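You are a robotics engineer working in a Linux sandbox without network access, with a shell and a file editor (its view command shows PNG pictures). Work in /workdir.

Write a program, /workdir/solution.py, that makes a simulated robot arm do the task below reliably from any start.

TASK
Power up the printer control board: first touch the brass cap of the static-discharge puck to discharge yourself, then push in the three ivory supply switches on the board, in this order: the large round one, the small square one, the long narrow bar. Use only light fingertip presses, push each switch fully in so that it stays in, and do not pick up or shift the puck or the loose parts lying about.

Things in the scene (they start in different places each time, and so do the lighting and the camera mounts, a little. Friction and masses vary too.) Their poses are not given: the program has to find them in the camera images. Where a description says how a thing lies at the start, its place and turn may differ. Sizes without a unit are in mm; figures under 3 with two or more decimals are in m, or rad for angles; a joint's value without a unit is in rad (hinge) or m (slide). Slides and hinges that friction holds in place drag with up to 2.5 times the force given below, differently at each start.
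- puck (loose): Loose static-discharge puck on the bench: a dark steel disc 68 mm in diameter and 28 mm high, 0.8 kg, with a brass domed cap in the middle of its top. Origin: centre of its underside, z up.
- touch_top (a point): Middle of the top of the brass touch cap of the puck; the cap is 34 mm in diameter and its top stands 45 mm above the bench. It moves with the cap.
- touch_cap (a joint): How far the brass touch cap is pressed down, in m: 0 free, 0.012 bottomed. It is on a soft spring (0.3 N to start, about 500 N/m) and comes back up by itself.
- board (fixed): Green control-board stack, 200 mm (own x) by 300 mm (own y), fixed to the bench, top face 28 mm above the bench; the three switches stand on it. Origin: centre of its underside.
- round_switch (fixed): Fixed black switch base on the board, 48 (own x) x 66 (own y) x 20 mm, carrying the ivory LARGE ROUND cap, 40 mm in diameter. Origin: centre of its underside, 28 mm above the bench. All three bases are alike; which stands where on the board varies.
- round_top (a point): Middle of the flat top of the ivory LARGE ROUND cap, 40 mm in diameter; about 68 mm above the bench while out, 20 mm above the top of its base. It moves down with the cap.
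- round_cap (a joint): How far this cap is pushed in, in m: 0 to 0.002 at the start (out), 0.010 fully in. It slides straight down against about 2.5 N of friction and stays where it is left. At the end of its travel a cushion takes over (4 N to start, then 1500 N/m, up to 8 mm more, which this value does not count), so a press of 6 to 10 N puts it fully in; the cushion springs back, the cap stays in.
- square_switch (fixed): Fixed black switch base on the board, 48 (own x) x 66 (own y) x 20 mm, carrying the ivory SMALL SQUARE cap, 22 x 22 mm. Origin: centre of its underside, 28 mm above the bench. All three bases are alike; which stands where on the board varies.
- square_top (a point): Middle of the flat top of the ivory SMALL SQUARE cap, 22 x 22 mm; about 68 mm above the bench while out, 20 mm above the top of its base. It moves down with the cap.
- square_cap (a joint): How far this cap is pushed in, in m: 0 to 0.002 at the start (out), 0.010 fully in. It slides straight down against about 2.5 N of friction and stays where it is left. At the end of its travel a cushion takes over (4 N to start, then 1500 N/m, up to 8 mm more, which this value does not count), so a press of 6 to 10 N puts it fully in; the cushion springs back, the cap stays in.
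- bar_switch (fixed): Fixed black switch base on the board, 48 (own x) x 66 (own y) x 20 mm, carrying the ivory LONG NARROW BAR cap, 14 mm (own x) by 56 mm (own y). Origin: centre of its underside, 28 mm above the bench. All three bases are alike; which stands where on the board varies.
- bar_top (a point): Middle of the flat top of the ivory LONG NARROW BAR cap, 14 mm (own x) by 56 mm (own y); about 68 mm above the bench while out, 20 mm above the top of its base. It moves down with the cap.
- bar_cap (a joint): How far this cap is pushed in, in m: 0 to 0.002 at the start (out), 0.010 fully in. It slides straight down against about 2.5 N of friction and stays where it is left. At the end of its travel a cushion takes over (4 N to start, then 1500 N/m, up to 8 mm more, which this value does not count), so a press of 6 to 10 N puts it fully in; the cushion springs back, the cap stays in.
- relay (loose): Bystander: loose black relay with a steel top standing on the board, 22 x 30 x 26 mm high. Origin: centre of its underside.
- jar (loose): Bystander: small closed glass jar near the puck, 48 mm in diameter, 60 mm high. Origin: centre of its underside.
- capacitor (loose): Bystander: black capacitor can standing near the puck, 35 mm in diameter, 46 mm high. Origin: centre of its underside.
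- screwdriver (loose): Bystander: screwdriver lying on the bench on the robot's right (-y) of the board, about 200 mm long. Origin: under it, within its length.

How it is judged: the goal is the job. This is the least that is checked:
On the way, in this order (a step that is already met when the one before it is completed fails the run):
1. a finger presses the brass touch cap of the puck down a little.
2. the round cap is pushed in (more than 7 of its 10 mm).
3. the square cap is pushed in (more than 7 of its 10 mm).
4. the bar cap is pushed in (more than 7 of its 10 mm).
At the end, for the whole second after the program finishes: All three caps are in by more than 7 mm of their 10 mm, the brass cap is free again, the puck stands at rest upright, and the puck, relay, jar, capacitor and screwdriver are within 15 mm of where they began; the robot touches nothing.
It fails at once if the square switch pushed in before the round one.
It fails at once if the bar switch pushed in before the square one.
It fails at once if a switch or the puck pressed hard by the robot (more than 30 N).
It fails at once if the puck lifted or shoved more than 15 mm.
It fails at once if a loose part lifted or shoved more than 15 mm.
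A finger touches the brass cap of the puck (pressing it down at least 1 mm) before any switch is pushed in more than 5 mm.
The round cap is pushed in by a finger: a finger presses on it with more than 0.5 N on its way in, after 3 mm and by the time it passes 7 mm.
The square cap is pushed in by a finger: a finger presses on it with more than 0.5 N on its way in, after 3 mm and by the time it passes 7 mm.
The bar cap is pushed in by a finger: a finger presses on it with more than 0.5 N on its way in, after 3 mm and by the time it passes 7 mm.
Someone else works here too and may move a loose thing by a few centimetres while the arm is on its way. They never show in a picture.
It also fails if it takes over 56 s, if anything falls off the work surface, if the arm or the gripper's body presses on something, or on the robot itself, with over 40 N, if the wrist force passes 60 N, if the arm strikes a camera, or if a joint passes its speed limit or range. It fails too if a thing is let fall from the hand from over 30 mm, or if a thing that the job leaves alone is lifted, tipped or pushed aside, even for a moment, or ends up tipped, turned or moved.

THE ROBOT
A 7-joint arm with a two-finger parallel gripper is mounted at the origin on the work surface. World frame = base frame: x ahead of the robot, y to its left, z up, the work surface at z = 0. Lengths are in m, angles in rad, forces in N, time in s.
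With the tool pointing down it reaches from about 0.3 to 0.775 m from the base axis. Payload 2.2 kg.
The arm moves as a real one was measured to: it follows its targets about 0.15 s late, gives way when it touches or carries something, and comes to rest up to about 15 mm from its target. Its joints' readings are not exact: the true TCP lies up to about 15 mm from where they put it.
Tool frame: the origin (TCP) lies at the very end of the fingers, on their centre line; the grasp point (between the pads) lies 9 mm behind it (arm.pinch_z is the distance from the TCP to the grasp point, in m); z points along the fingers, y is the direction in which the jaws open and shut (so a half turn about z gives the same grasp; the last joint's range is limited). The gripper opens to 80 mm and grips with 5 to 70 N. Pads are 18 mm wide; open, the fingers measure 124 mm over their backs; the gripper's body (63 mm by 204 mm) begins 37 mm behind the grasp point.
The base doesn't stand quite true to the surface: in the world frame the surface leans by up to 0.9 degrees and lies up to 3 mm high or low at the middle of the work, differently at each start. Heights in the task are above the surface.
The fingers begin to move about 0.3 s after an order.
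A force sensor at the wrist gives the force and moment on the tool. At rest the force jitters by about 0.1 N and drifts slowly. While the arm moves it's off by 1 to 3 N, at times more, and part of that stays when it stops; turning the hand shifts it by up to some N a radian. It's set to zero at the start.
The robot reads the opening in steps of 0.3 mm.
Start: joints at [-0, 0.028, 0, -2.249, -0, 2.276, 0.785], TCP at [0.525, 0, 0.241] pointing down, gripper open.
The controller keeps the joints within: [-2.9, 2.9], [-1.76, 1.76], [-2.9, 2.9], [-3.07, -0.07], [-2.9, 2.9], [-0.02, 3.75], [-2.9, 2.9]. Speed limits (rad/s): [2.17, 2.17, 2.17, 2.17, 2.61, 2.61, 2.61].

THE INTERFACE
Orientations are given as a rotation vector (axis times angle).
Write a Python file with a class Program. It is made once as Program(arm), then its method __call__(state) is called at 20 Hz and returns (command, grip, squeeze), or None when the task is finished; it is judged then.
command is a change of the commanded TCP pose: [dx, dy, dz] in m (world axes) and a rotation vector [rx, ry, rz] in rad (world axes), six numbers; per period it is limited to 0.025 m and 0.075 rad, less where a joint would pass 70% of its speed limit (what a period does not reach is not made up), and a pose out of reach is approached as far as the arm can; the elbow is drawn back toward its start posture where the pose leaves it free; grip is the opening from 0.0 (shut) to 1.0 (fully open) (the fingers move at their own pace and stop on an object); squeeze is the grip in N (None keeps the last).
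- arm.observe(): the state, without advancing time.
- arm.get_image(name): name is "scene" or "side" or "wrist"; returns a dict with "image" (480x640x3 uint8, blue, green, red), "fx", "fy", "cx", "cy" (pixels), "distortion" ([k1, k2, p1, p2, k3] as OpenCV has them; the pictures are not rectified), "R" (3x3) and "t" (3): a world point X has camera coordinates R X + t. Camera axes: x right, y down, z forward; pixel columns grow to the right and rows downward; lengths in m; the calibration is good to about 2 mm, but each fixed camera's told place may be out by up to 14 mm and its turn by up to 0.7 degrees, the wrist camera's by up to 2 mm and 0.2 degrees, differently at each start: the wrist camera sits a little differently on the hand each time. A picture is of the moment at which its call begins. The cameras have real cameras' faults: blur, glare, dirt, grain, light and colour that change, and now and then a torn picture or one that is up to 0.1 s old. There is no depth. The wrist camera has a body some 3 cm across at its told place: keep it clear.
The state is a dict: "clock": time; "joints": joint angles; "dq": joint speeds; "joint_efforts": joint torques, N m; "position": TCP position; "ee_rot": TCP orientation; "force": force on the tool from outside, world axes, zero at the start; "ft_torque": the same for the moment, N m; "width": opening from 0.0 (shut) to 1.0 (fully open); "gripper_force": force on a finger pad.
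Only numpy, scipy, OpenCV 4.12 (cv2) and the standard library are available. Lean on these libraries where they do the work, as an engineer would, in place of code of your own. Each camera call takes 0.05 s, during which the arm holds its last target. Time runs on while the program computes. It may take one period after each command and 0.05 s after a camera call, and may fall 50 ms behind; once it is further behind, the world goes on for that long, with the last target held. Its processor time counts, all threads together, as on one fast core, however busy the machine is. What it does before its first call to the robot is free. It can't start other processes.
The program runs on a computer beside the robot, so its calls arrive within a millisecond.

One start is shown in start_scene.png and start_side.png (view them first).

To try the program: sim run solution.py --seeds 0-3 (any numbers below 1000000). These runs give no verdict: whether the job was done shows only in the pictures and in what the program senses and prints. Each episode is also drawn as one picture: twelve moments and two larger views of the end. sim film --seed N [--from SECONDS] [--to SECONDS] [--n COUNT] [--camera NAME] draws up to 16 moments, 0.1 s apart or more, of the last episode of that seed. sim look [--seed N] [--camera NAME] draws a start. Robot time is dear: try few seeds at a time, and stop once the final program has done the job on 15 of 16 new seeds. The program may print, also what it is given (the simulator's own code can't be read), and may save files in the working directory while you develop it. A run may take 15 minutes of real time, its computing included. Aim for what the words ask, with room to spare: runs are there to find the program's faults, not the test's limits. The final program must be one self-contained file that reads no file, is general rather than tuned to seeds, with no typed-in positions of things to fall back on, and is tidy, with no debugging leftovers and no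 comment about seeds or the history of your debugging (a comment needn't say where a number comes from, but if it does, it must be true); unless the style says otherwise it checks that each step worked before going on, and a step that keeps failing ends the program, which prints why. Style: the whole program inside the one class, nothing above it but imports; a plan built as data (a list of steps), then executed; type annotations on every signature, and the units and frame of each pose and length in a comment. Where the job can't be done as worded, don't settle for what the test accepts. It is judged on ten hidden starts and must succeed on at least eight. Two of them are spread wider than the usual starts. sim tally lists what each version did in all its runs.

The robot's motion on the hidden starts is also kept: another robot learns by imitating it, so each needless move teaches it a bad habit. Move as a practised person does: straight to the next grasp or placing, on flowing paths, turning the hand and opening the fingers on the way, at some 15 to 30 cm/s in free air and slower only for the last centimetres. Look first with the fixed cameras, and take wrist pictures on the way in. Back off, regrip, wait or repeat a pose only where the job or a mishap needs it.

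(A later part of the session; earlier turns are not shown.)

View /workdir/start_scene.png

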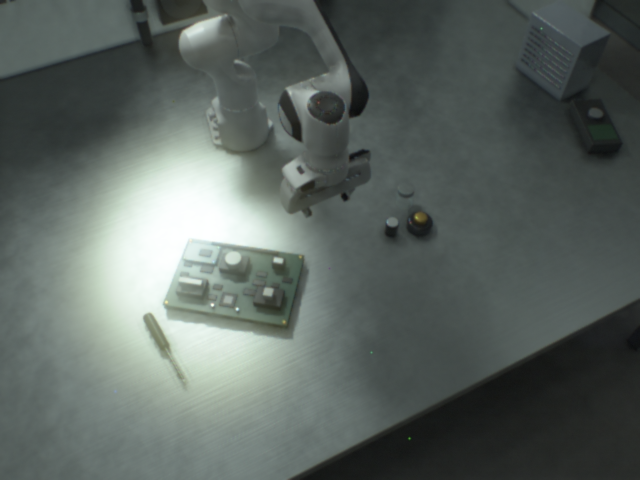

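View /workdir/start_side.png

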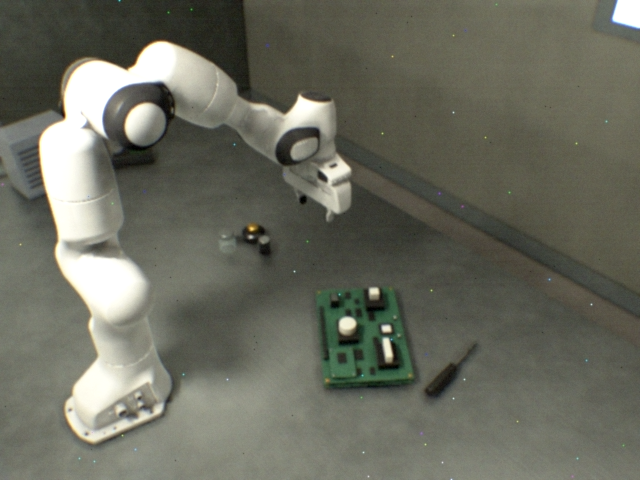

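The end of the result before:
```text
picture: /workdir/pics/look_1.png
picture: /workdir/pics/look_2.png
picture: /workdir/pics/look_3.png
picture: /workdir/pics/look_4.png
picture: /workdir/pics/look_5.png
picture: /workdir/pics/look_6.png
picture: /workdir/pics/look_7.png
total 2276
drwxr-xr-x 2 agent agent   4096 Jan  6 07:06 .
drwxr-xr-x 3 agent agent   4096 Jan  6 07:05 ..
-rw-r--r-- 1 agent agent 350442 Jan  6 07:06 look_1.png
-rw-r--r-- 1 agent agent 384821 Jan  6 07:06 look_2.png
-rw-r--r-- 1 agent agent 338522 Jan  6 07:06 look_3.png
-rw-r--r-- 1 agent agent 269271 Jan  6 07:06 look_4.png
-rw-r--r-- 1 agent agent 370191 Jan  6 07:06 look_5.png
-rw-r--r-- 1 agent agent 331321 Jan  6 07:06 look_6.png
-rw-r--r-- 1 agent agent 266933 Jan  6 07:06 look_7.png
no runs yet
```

```bash
cd /workdir; for s in 2 3 4 5 6 7 8 9; do for c in scene side wrist; do sim look --seed $s --camera $c; done; done >/dev/null; cat > mont.py <<'E'
import sys,cv2,numpy as np
out=sys.argv[1]; nc=int(sys.argv[2]); ims=[cv2.imread(f) for f in sys.argv[3:]]
while len(ims)%nc: ims.append(np.zeros_like(ims[0]))
cv2.imwrite(out,np.vstack([np.hstack(ims[i:i+nc]) for i in range(0,len(ims),nc)]))
E
python3 mont.py m1.png 3 pics/look_{1..6}.png pics/look_{8..10}.png;python3 mont.py m2.png 3 pics/look_{11..19}.png; python3 mont.py m3.png 3 pics/look_{20..31}.png
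```

View /workdir/m1.png

View /workdir/m2.png

View /workdir/m3.png

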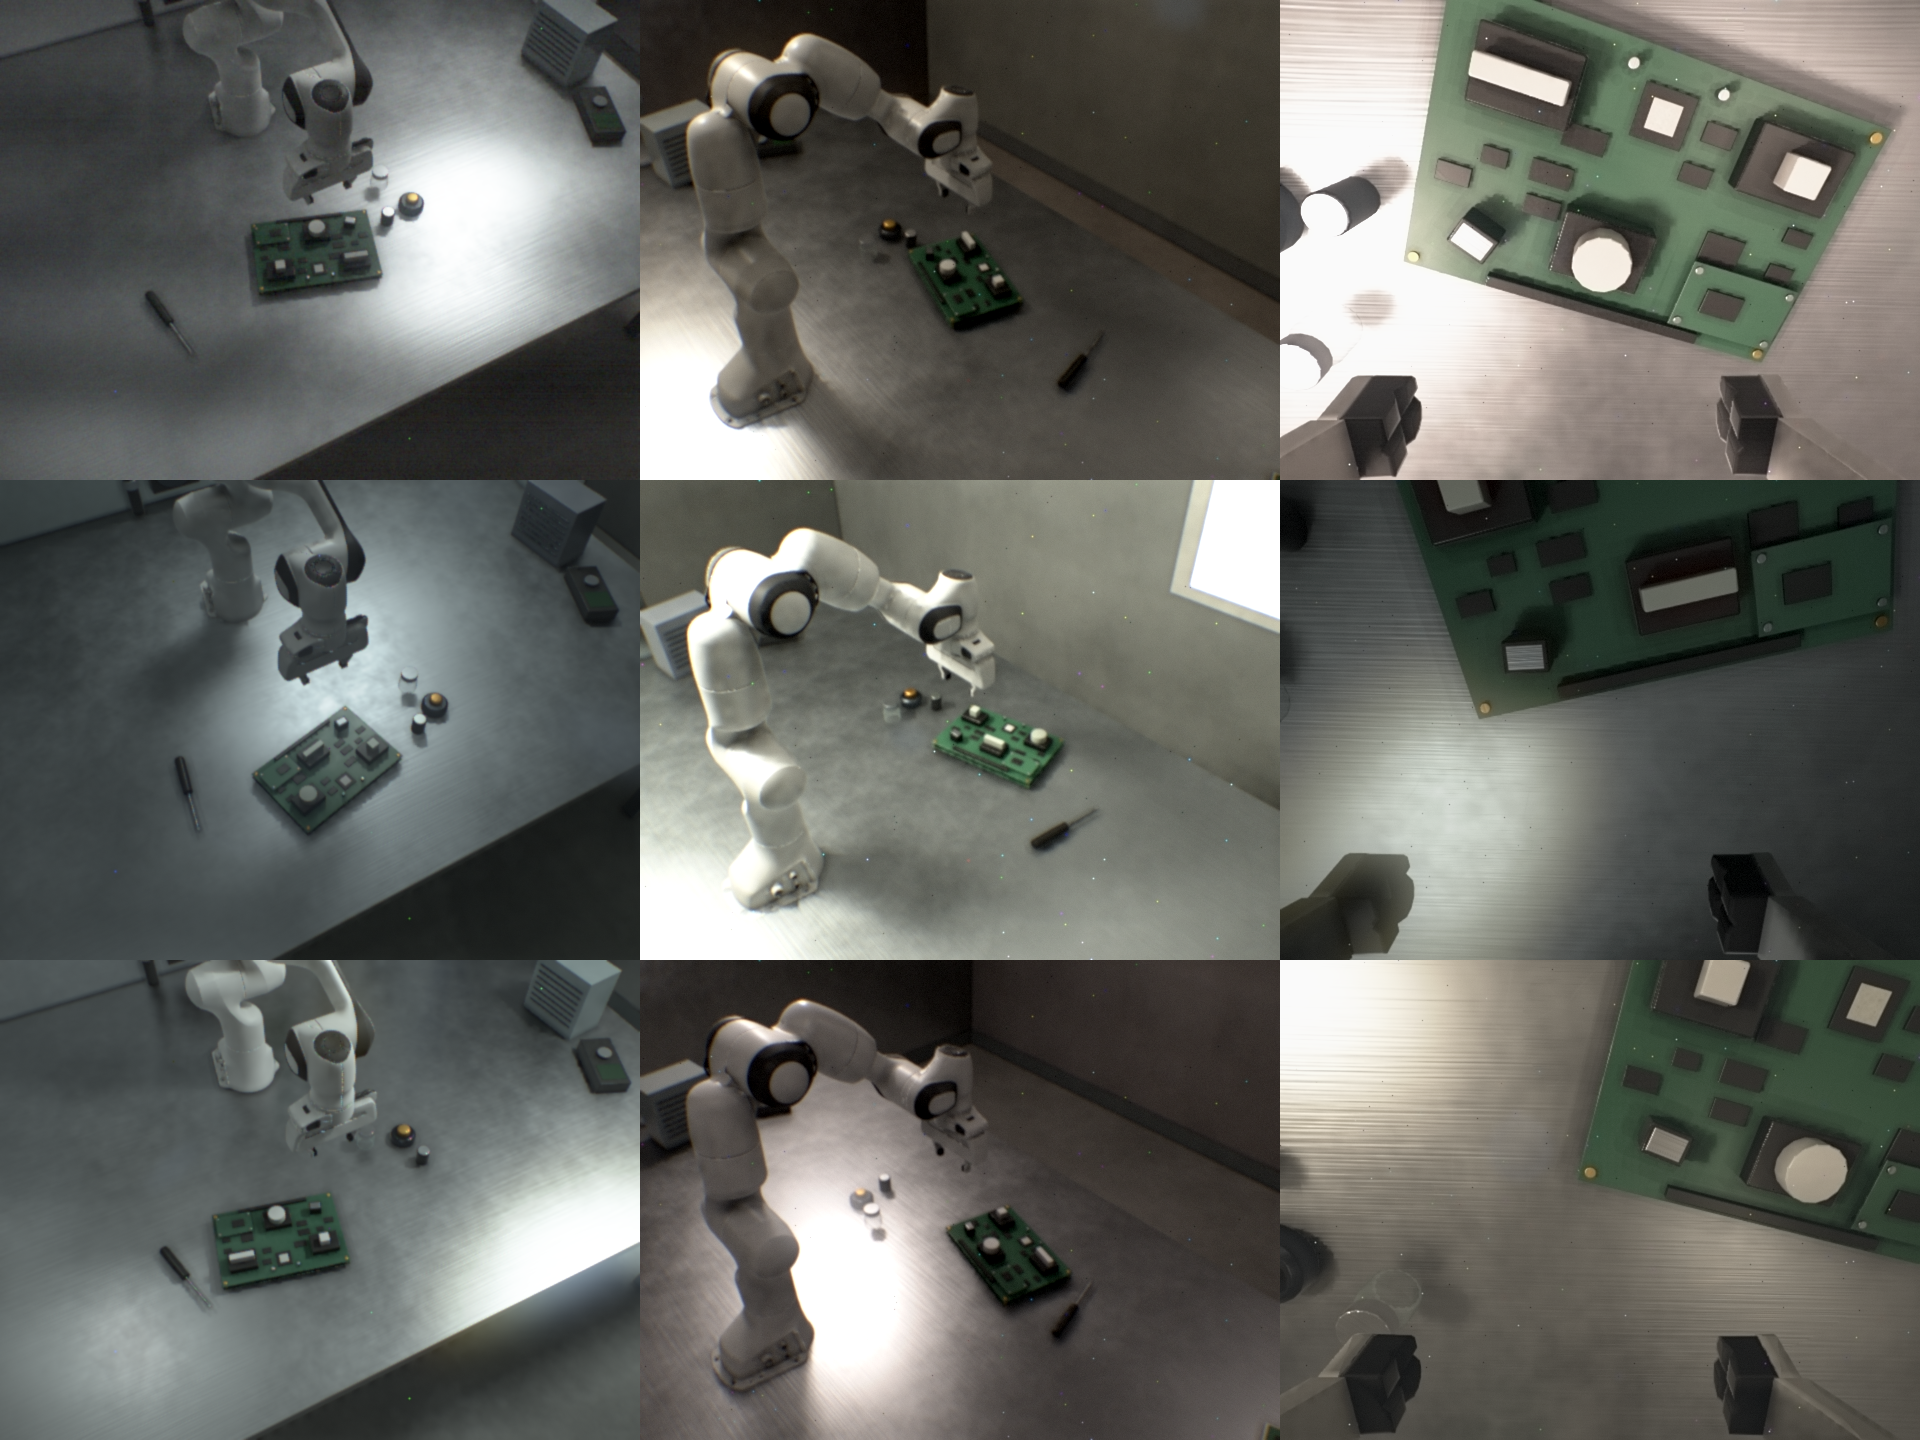

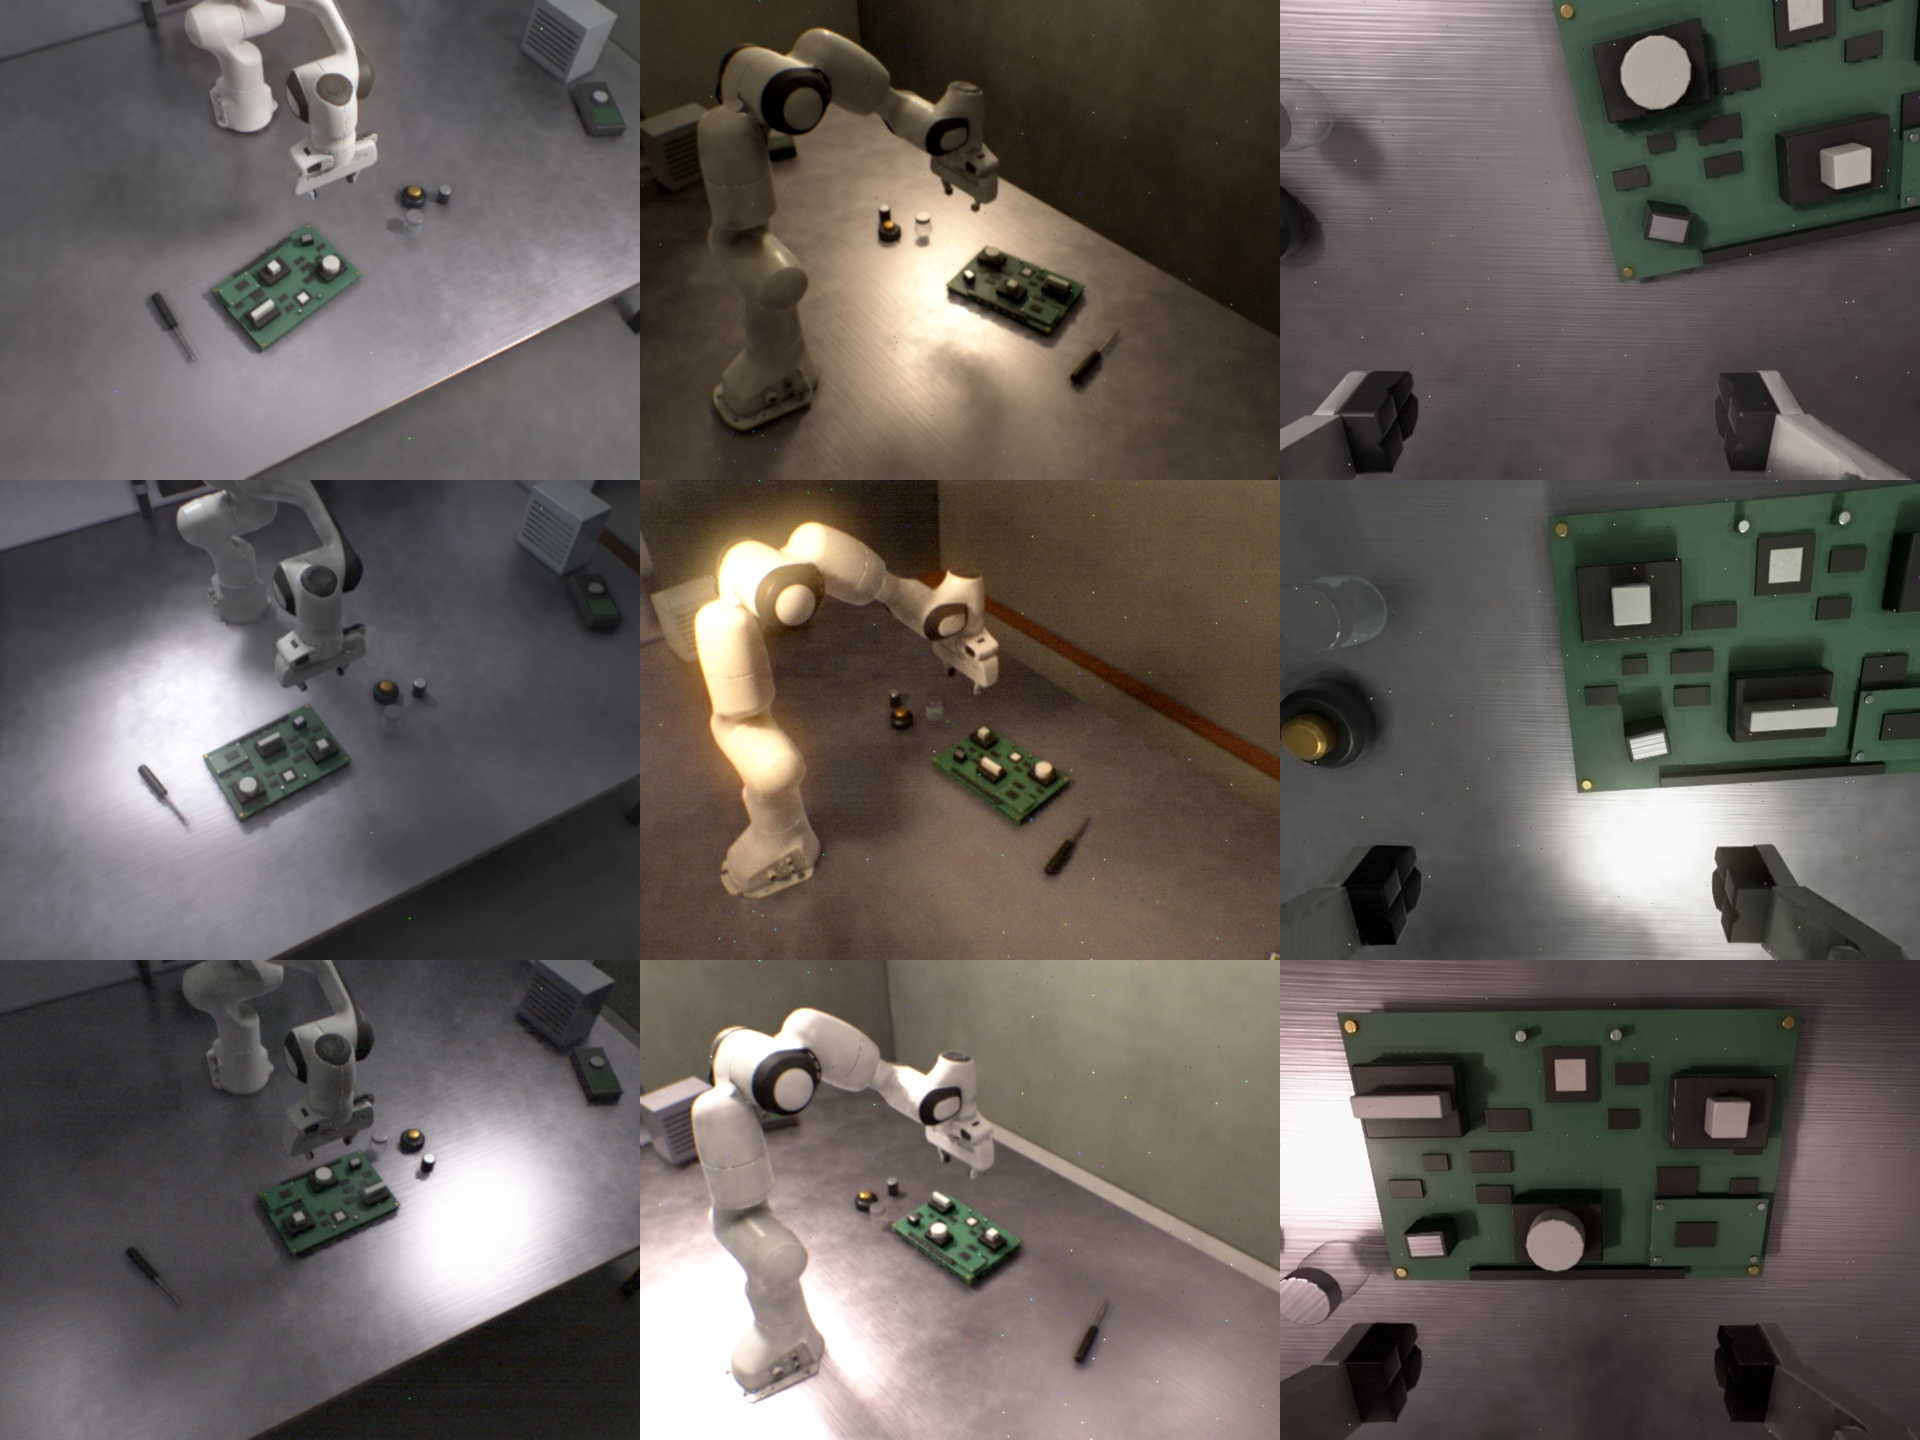

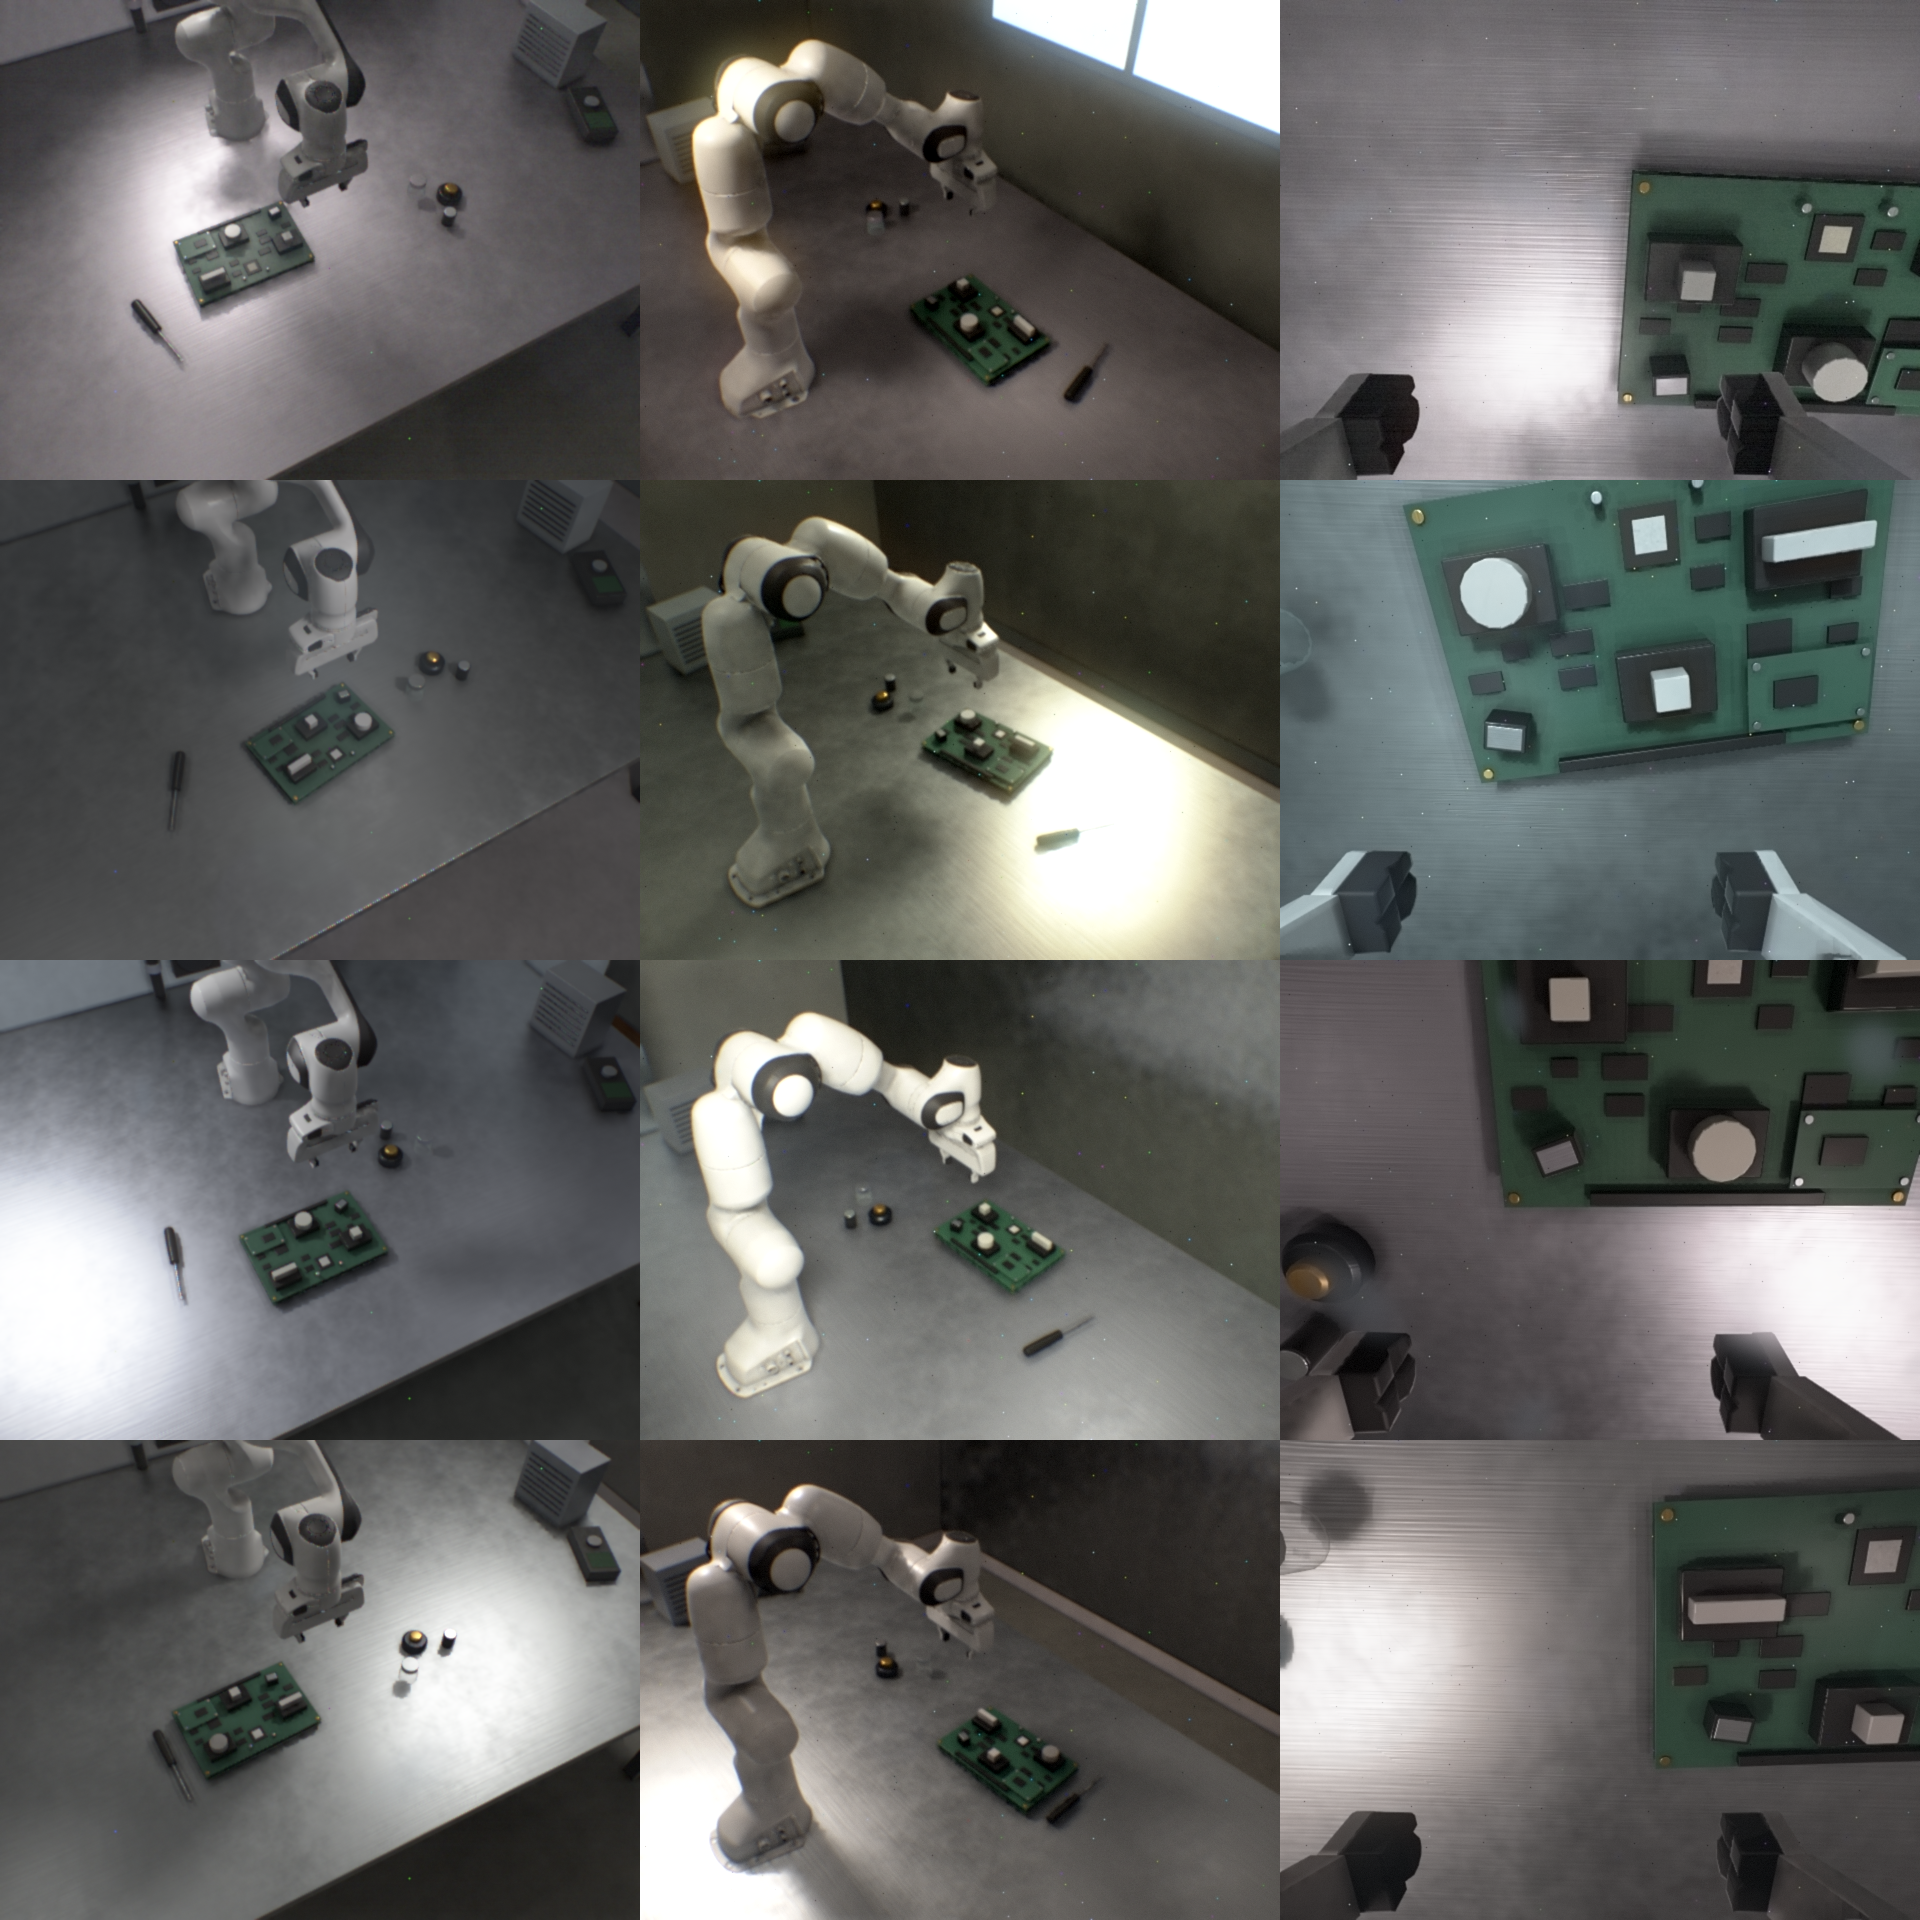

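```bash
cd /workdir; mkdir -p data; cat > cap.py <<'E'
import pickle,os,numpy as np
class Program:
    def __init__(self,arm): self.arm=arm
    def __call__(self,s):
        d={'state':s,'ims':[(n,self.arm.get_image(n)) for n in ('scene','side','wrist','scene','side')]}
        name='data/start_%d.pkl'%int(d['ims'][0][1]['image'].astype(np.int64).sum())
        pickle.dump(d,open(name,'wb')); print(name,[a for a in dir(self.arm) if a[0]!='_'])
        return None
E
time sim run cap.py --seeds 0-11; python3 - <<'E'
import pickle,glob,numpy as np
np.set_printoptions(precision=4,suppress=True)
for f in glob.glob('/workdir/data/start*')[:2]:
    d=pickle.load(open(f,'rb')); print(d['state'])
    for n,i in d['ims'][:3]:
        R=np.array(i['R']);print(n,{k:v for k,v in i.items() if k not in('image','R','t')},'\n',R,-R.T@np.array(i['t']))
E
```

```text
seed 0: ran (1.55 s)
  peaks (forces smoothed over 0.04 s; joint_speed as a share of its limit): {'wrist_N': 0.05, 'joint_speed': 0.0}
  printed:
    data/start_89708452.pkl ['PlanningError', 'get_image', 'observe', 'pinch_z']
seed 1: ran (1.55 s)
  peaks (forces smoothed over 0.04 s; joint_speed as a share of its limit): {'wrist_N': 0.05, 'joint_speed': 0.0}
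  printed:
    data/start_73625748.pkl ['PlanningError', 'get_image', 'observe', 'pinch_z']
seed 2: ran (1.55 s)
  peaks (forces smoothed over 0.04 s; joint_speed as a share of its limit): {'wrist_N': 0.09, 'joint_speed': 0.0}
  printed:
    data/start_96767371.pkl ['PlanningError', 'get_image', 'observe', 'pinch_z']
seed 3: ran (1.55 s)
  peaks (forces smoothed over 0.04 s; joint_speed as a share of its limit): {'wrist_N': 0.04, 'joint_speed': 0.0}
  printed:
    data/start_101332193.pkl ['PlanningError', 'get_image', 'observe', 'pinch_z']
seed 4: ran (1.55 s)
  peaks (forces smoothed over 0.04 s; joint_speed as a share of its limit): {'wrist_N': 0.06, 'joint_speed': 0.0}
  printed:
    data/start_87648369.pkl ['PlanningError', 'get_image', 'observe', 'pinch_z']
seed 5: ran (1.55 s)
  peaks (forces smoothed over 0.04 s; joint_speed as a share of its limit): {'wrist_N': 0.06, 'joint_speed': 0.0}
  printed:
    data/start_80648330.pkl ['PlanningError', 'get_image', 'observe', 'pinch_z']
seed 6: ran (1.55 s)
  peaks (forces smoothed over 0.04 s; joint_speed as a share of its limit): {'wrist_N': 0.03, 'joint_speed': 0.0}
  printed:
    data/start_94057318.pkl ['PlanningError', 'get_image', 'observe', 'pinch_z']
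seed 7: ran (1.55 s)
  peaks (forces smoothed over 0.04 s; joint_speed as a share of its limit): {'wrist_N': 0.06, 'joint_speed': 0.0}
  printed:
    data/start_66533410.pkl ['PlanningError', 'get_image', 'observe', 'pinch_z']
seed 8: ran (1.55 s)
  peaks (forces smoothed over 0.04 s; joint_speed as a share of its limit): {'wrist_N': 0.03, 'joint_speed': 0.0}
  printed:
    data/start_101651841.pkl ['PlanningError', 'get_image', 'observe', 'pinch_z']
seed 9: ran (1.55 s)
  peaks (forces smoothed over 0.04 s; joint_speed as a share of its limit): {'wrist_N': 0.02, 'joint_speed': 0.0}
  printed:
    data/start_96179478.pkl ['PlanningError', 'get_image', 'observe', 'pinch_z']
seed 10: ran (1.55 s)
  peaks (forces smoothed over 0.04 s; joint_speed as a share of its limit): {'wrist_N': 0.06, 'joint_speed': 0.0}
  printed:
    data/start_75860032.pkl ['PlanningError', 'get_image', 'observe', 'pinch_z']
seed 11: ran (1.55 s)
  peaks (forces smoothed over 0.04 s; joint_speed as a share of its limit): {'wrist_N': 0.03, 'joint_speed': 0.0}
  printed:
    data/start_79664975.pkl ['PlanningError', 'get_image', 'observe', 'pinch_z']
12 run
{'clock': 0.0, 'joints': array([-0.0001,  0.0305,  0.0001, -2.2483,  0.    ,  2.2764,  0.7854]), 'dq': array([ 0.0001,  0.0005, -0.0004, -0.0006, -0.0003, -0.0008,  0.0003]), 'joint_efforts': array([ -0.106 , -30.2944,  -0.0685,  20.9635,   0.4755,   2.3911,
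        -0.0172]), 'position': array([0.5249, 0.    , 0.2399]), 'ee_rot': array([-3.1416,  0.    ,  0.0037]), 'force': array([0., 0., 0.]), 'ft_torque': array([-0.0037, -0.0051, -0.0078]), 'gripper_force': 0.0, 'width': 1.0017391304347827}
scene {'fx': 610.48, 'fy': 610.1999999999999, 'cx': 319.0733333333333, 'cy': 238.20666666666668, 'distortion': array([0., 0., 0., 0., 0.])} 
 [[ 0.4395  0.8982  0.0047]
 [ 0.7463 -0.3622 -0.5584]
 [-0.4999  0.249  -0.8295]] [ 1.2679 -0.3958  1.2809]
side {'fx': 608.4, 'fy': 608.4, 'cx': 325.6333333333334, 'cy': 259.5, 'distortion': array([-0.0055,  0.    ,  0.    ,  0.    ,  0.    ])} 
 [[ 0.7388 -0.6735  0.0247]
 [-0.4137 -0.4821 -0.7723]
 [ 0.5321  0.5603 -0.6348]] [-0.3079 -0.9014  1.0578]
wrist {'fx': 429.15999999999997, 'fy': 430.3333333333333, 'cx': 319.5, 'cy': 239.5, 'distortion': array([-0.0516,  0.06  ,  0.    ,  0.    ,  0.    ])} 
 [[-0.0007 -1.     -0.0008]
 [-0.9317  0.0004  0.3632]
 [-0.3632  0.001  -0.9317]] [ 0.6033 -0.0101  0.3322]
{'clock': 0.0, 'joints': array([-0.0001,  0.0305,  0.0001, -2.2483,  0.    ,  2.2764,  0.7854]), 'dq': array([ 0.    ,  0.0002, -0.0002,  0.0001, -0.0002, -0.0008, -0.0008]), 'joint_efforts': array([  0.0917, -29.9377,   0.0576,  21.176 ,   0.4945,   2.3997,
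        -0.0775]), 'position': array([ 0.5249, -0.    ,  0.2399]), 'ee_rot': array([-3.1416,  0.    ,  0.0037]), 'force': array([0., 0., 0.]), 'ft_torque': array([-0.0016,  0.0086, -0.0092]), 'gripper_force': 0.0, 'width': 1.0017391304347827}
scene {'fx': 610.48, 'fy': 610.1999999999999, 'cx': 319.0733333333333, 'cy': 238.20666666666668, 'distortion': array([0., 0., 0., 0., 0.])} 
 [[ 0.4268  0.9042 -0.0154]
 [ 0.725  -0.3523 -0.5919]
 [-0.5406  0.2414 -0.8059]] [ 1.3115 -0.3843  1.2459]
side {'fx': 608.4, 'fy': 608.4, 'cx': 325.6333333333334, 'cy': 259.5, 'distortion': array([-0.0055,  0.    ,  0.    ,  0.    ,  0.    ])} 
 [[ 0.7549 -0.6558 -0.003 ]
 [-0.4334 -0.4954 -0.7528]
 [ 0.4922  0.5696 -0.6583]] [-0.2543 -0.929   1.1217]
wrist {'fx': 429.15999999999997, 'fy': 430.3333333333333, 'cx': 319.5, 'cy': 239.5, 'distortion': array([-0.0516,  0.06  ,  0.    ,  0.    ,  0.    ])} 
 [[-0.0007 -1.     -0.0008]
 [-0.9317  0.0004  0.3632]
 [-0.3632  0.001  -0.9317]] [ 0.6033 -0.0101  0.3322]

real	0m16.187s
user	0m0.020s
sys	0m0.015s
```

```bash
cd /workdir; i=0; for n in 89708452 73625748 96767371 101332193 87648369 80648330 94057318 66533410 101651841 96179478 75860032 79664975; do mv data/start_$n.pkl data/s$i.pkl; i=$((i+1)); done
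cat > util.py <<'E'
import pickle,numpy as np,cv2
np.set_printoptions(precision=4,suppress=True,linewidth=160)
def proj(c,X):
    X=np.asarray(X,float);p=X@np.array(c['R']).T+c['t'];x=p[...,0]/p[...,2];y=p[...,1]/p[...,2]
    k=c['distortion'];r=x*x+y*y;g=1+k[0]*r+k[1]*r*r
    return np.stack([c['fx']*x*g+c['cx'],c['fy']*y*g+c['cy']],-1)
def ortho(c,z,x0=.25,x1=.8,y0=-.4,y1=.4,res=.00125):
    X,Y=np.meshgrid(np.arange(x0,x1,res),np.arange(y0,y1,res),indexing='ij')
    uv=proj(c,np.stack([X,Y,X*0+z],-1)).astype(np.float32)
    return cv2.remap(c['image'],uv,None,cv2.INTER_CUBIC)
E
python3 - <<'E'
from util import *
for k in range(3):
  rows=[]
  for s in range(4*k,4*k+4):
    d=pickle.load(open(f'data/s{s}.pkl','rb'))
    rows.append(np.hstack([ortho(c,.068) for n,c in d['ims'][:3]]))
  cv2.imwrite(f'm{k}.png',np.vstack(rows))
E
```

View /workdir/m0.png

View /workdir/m2.png

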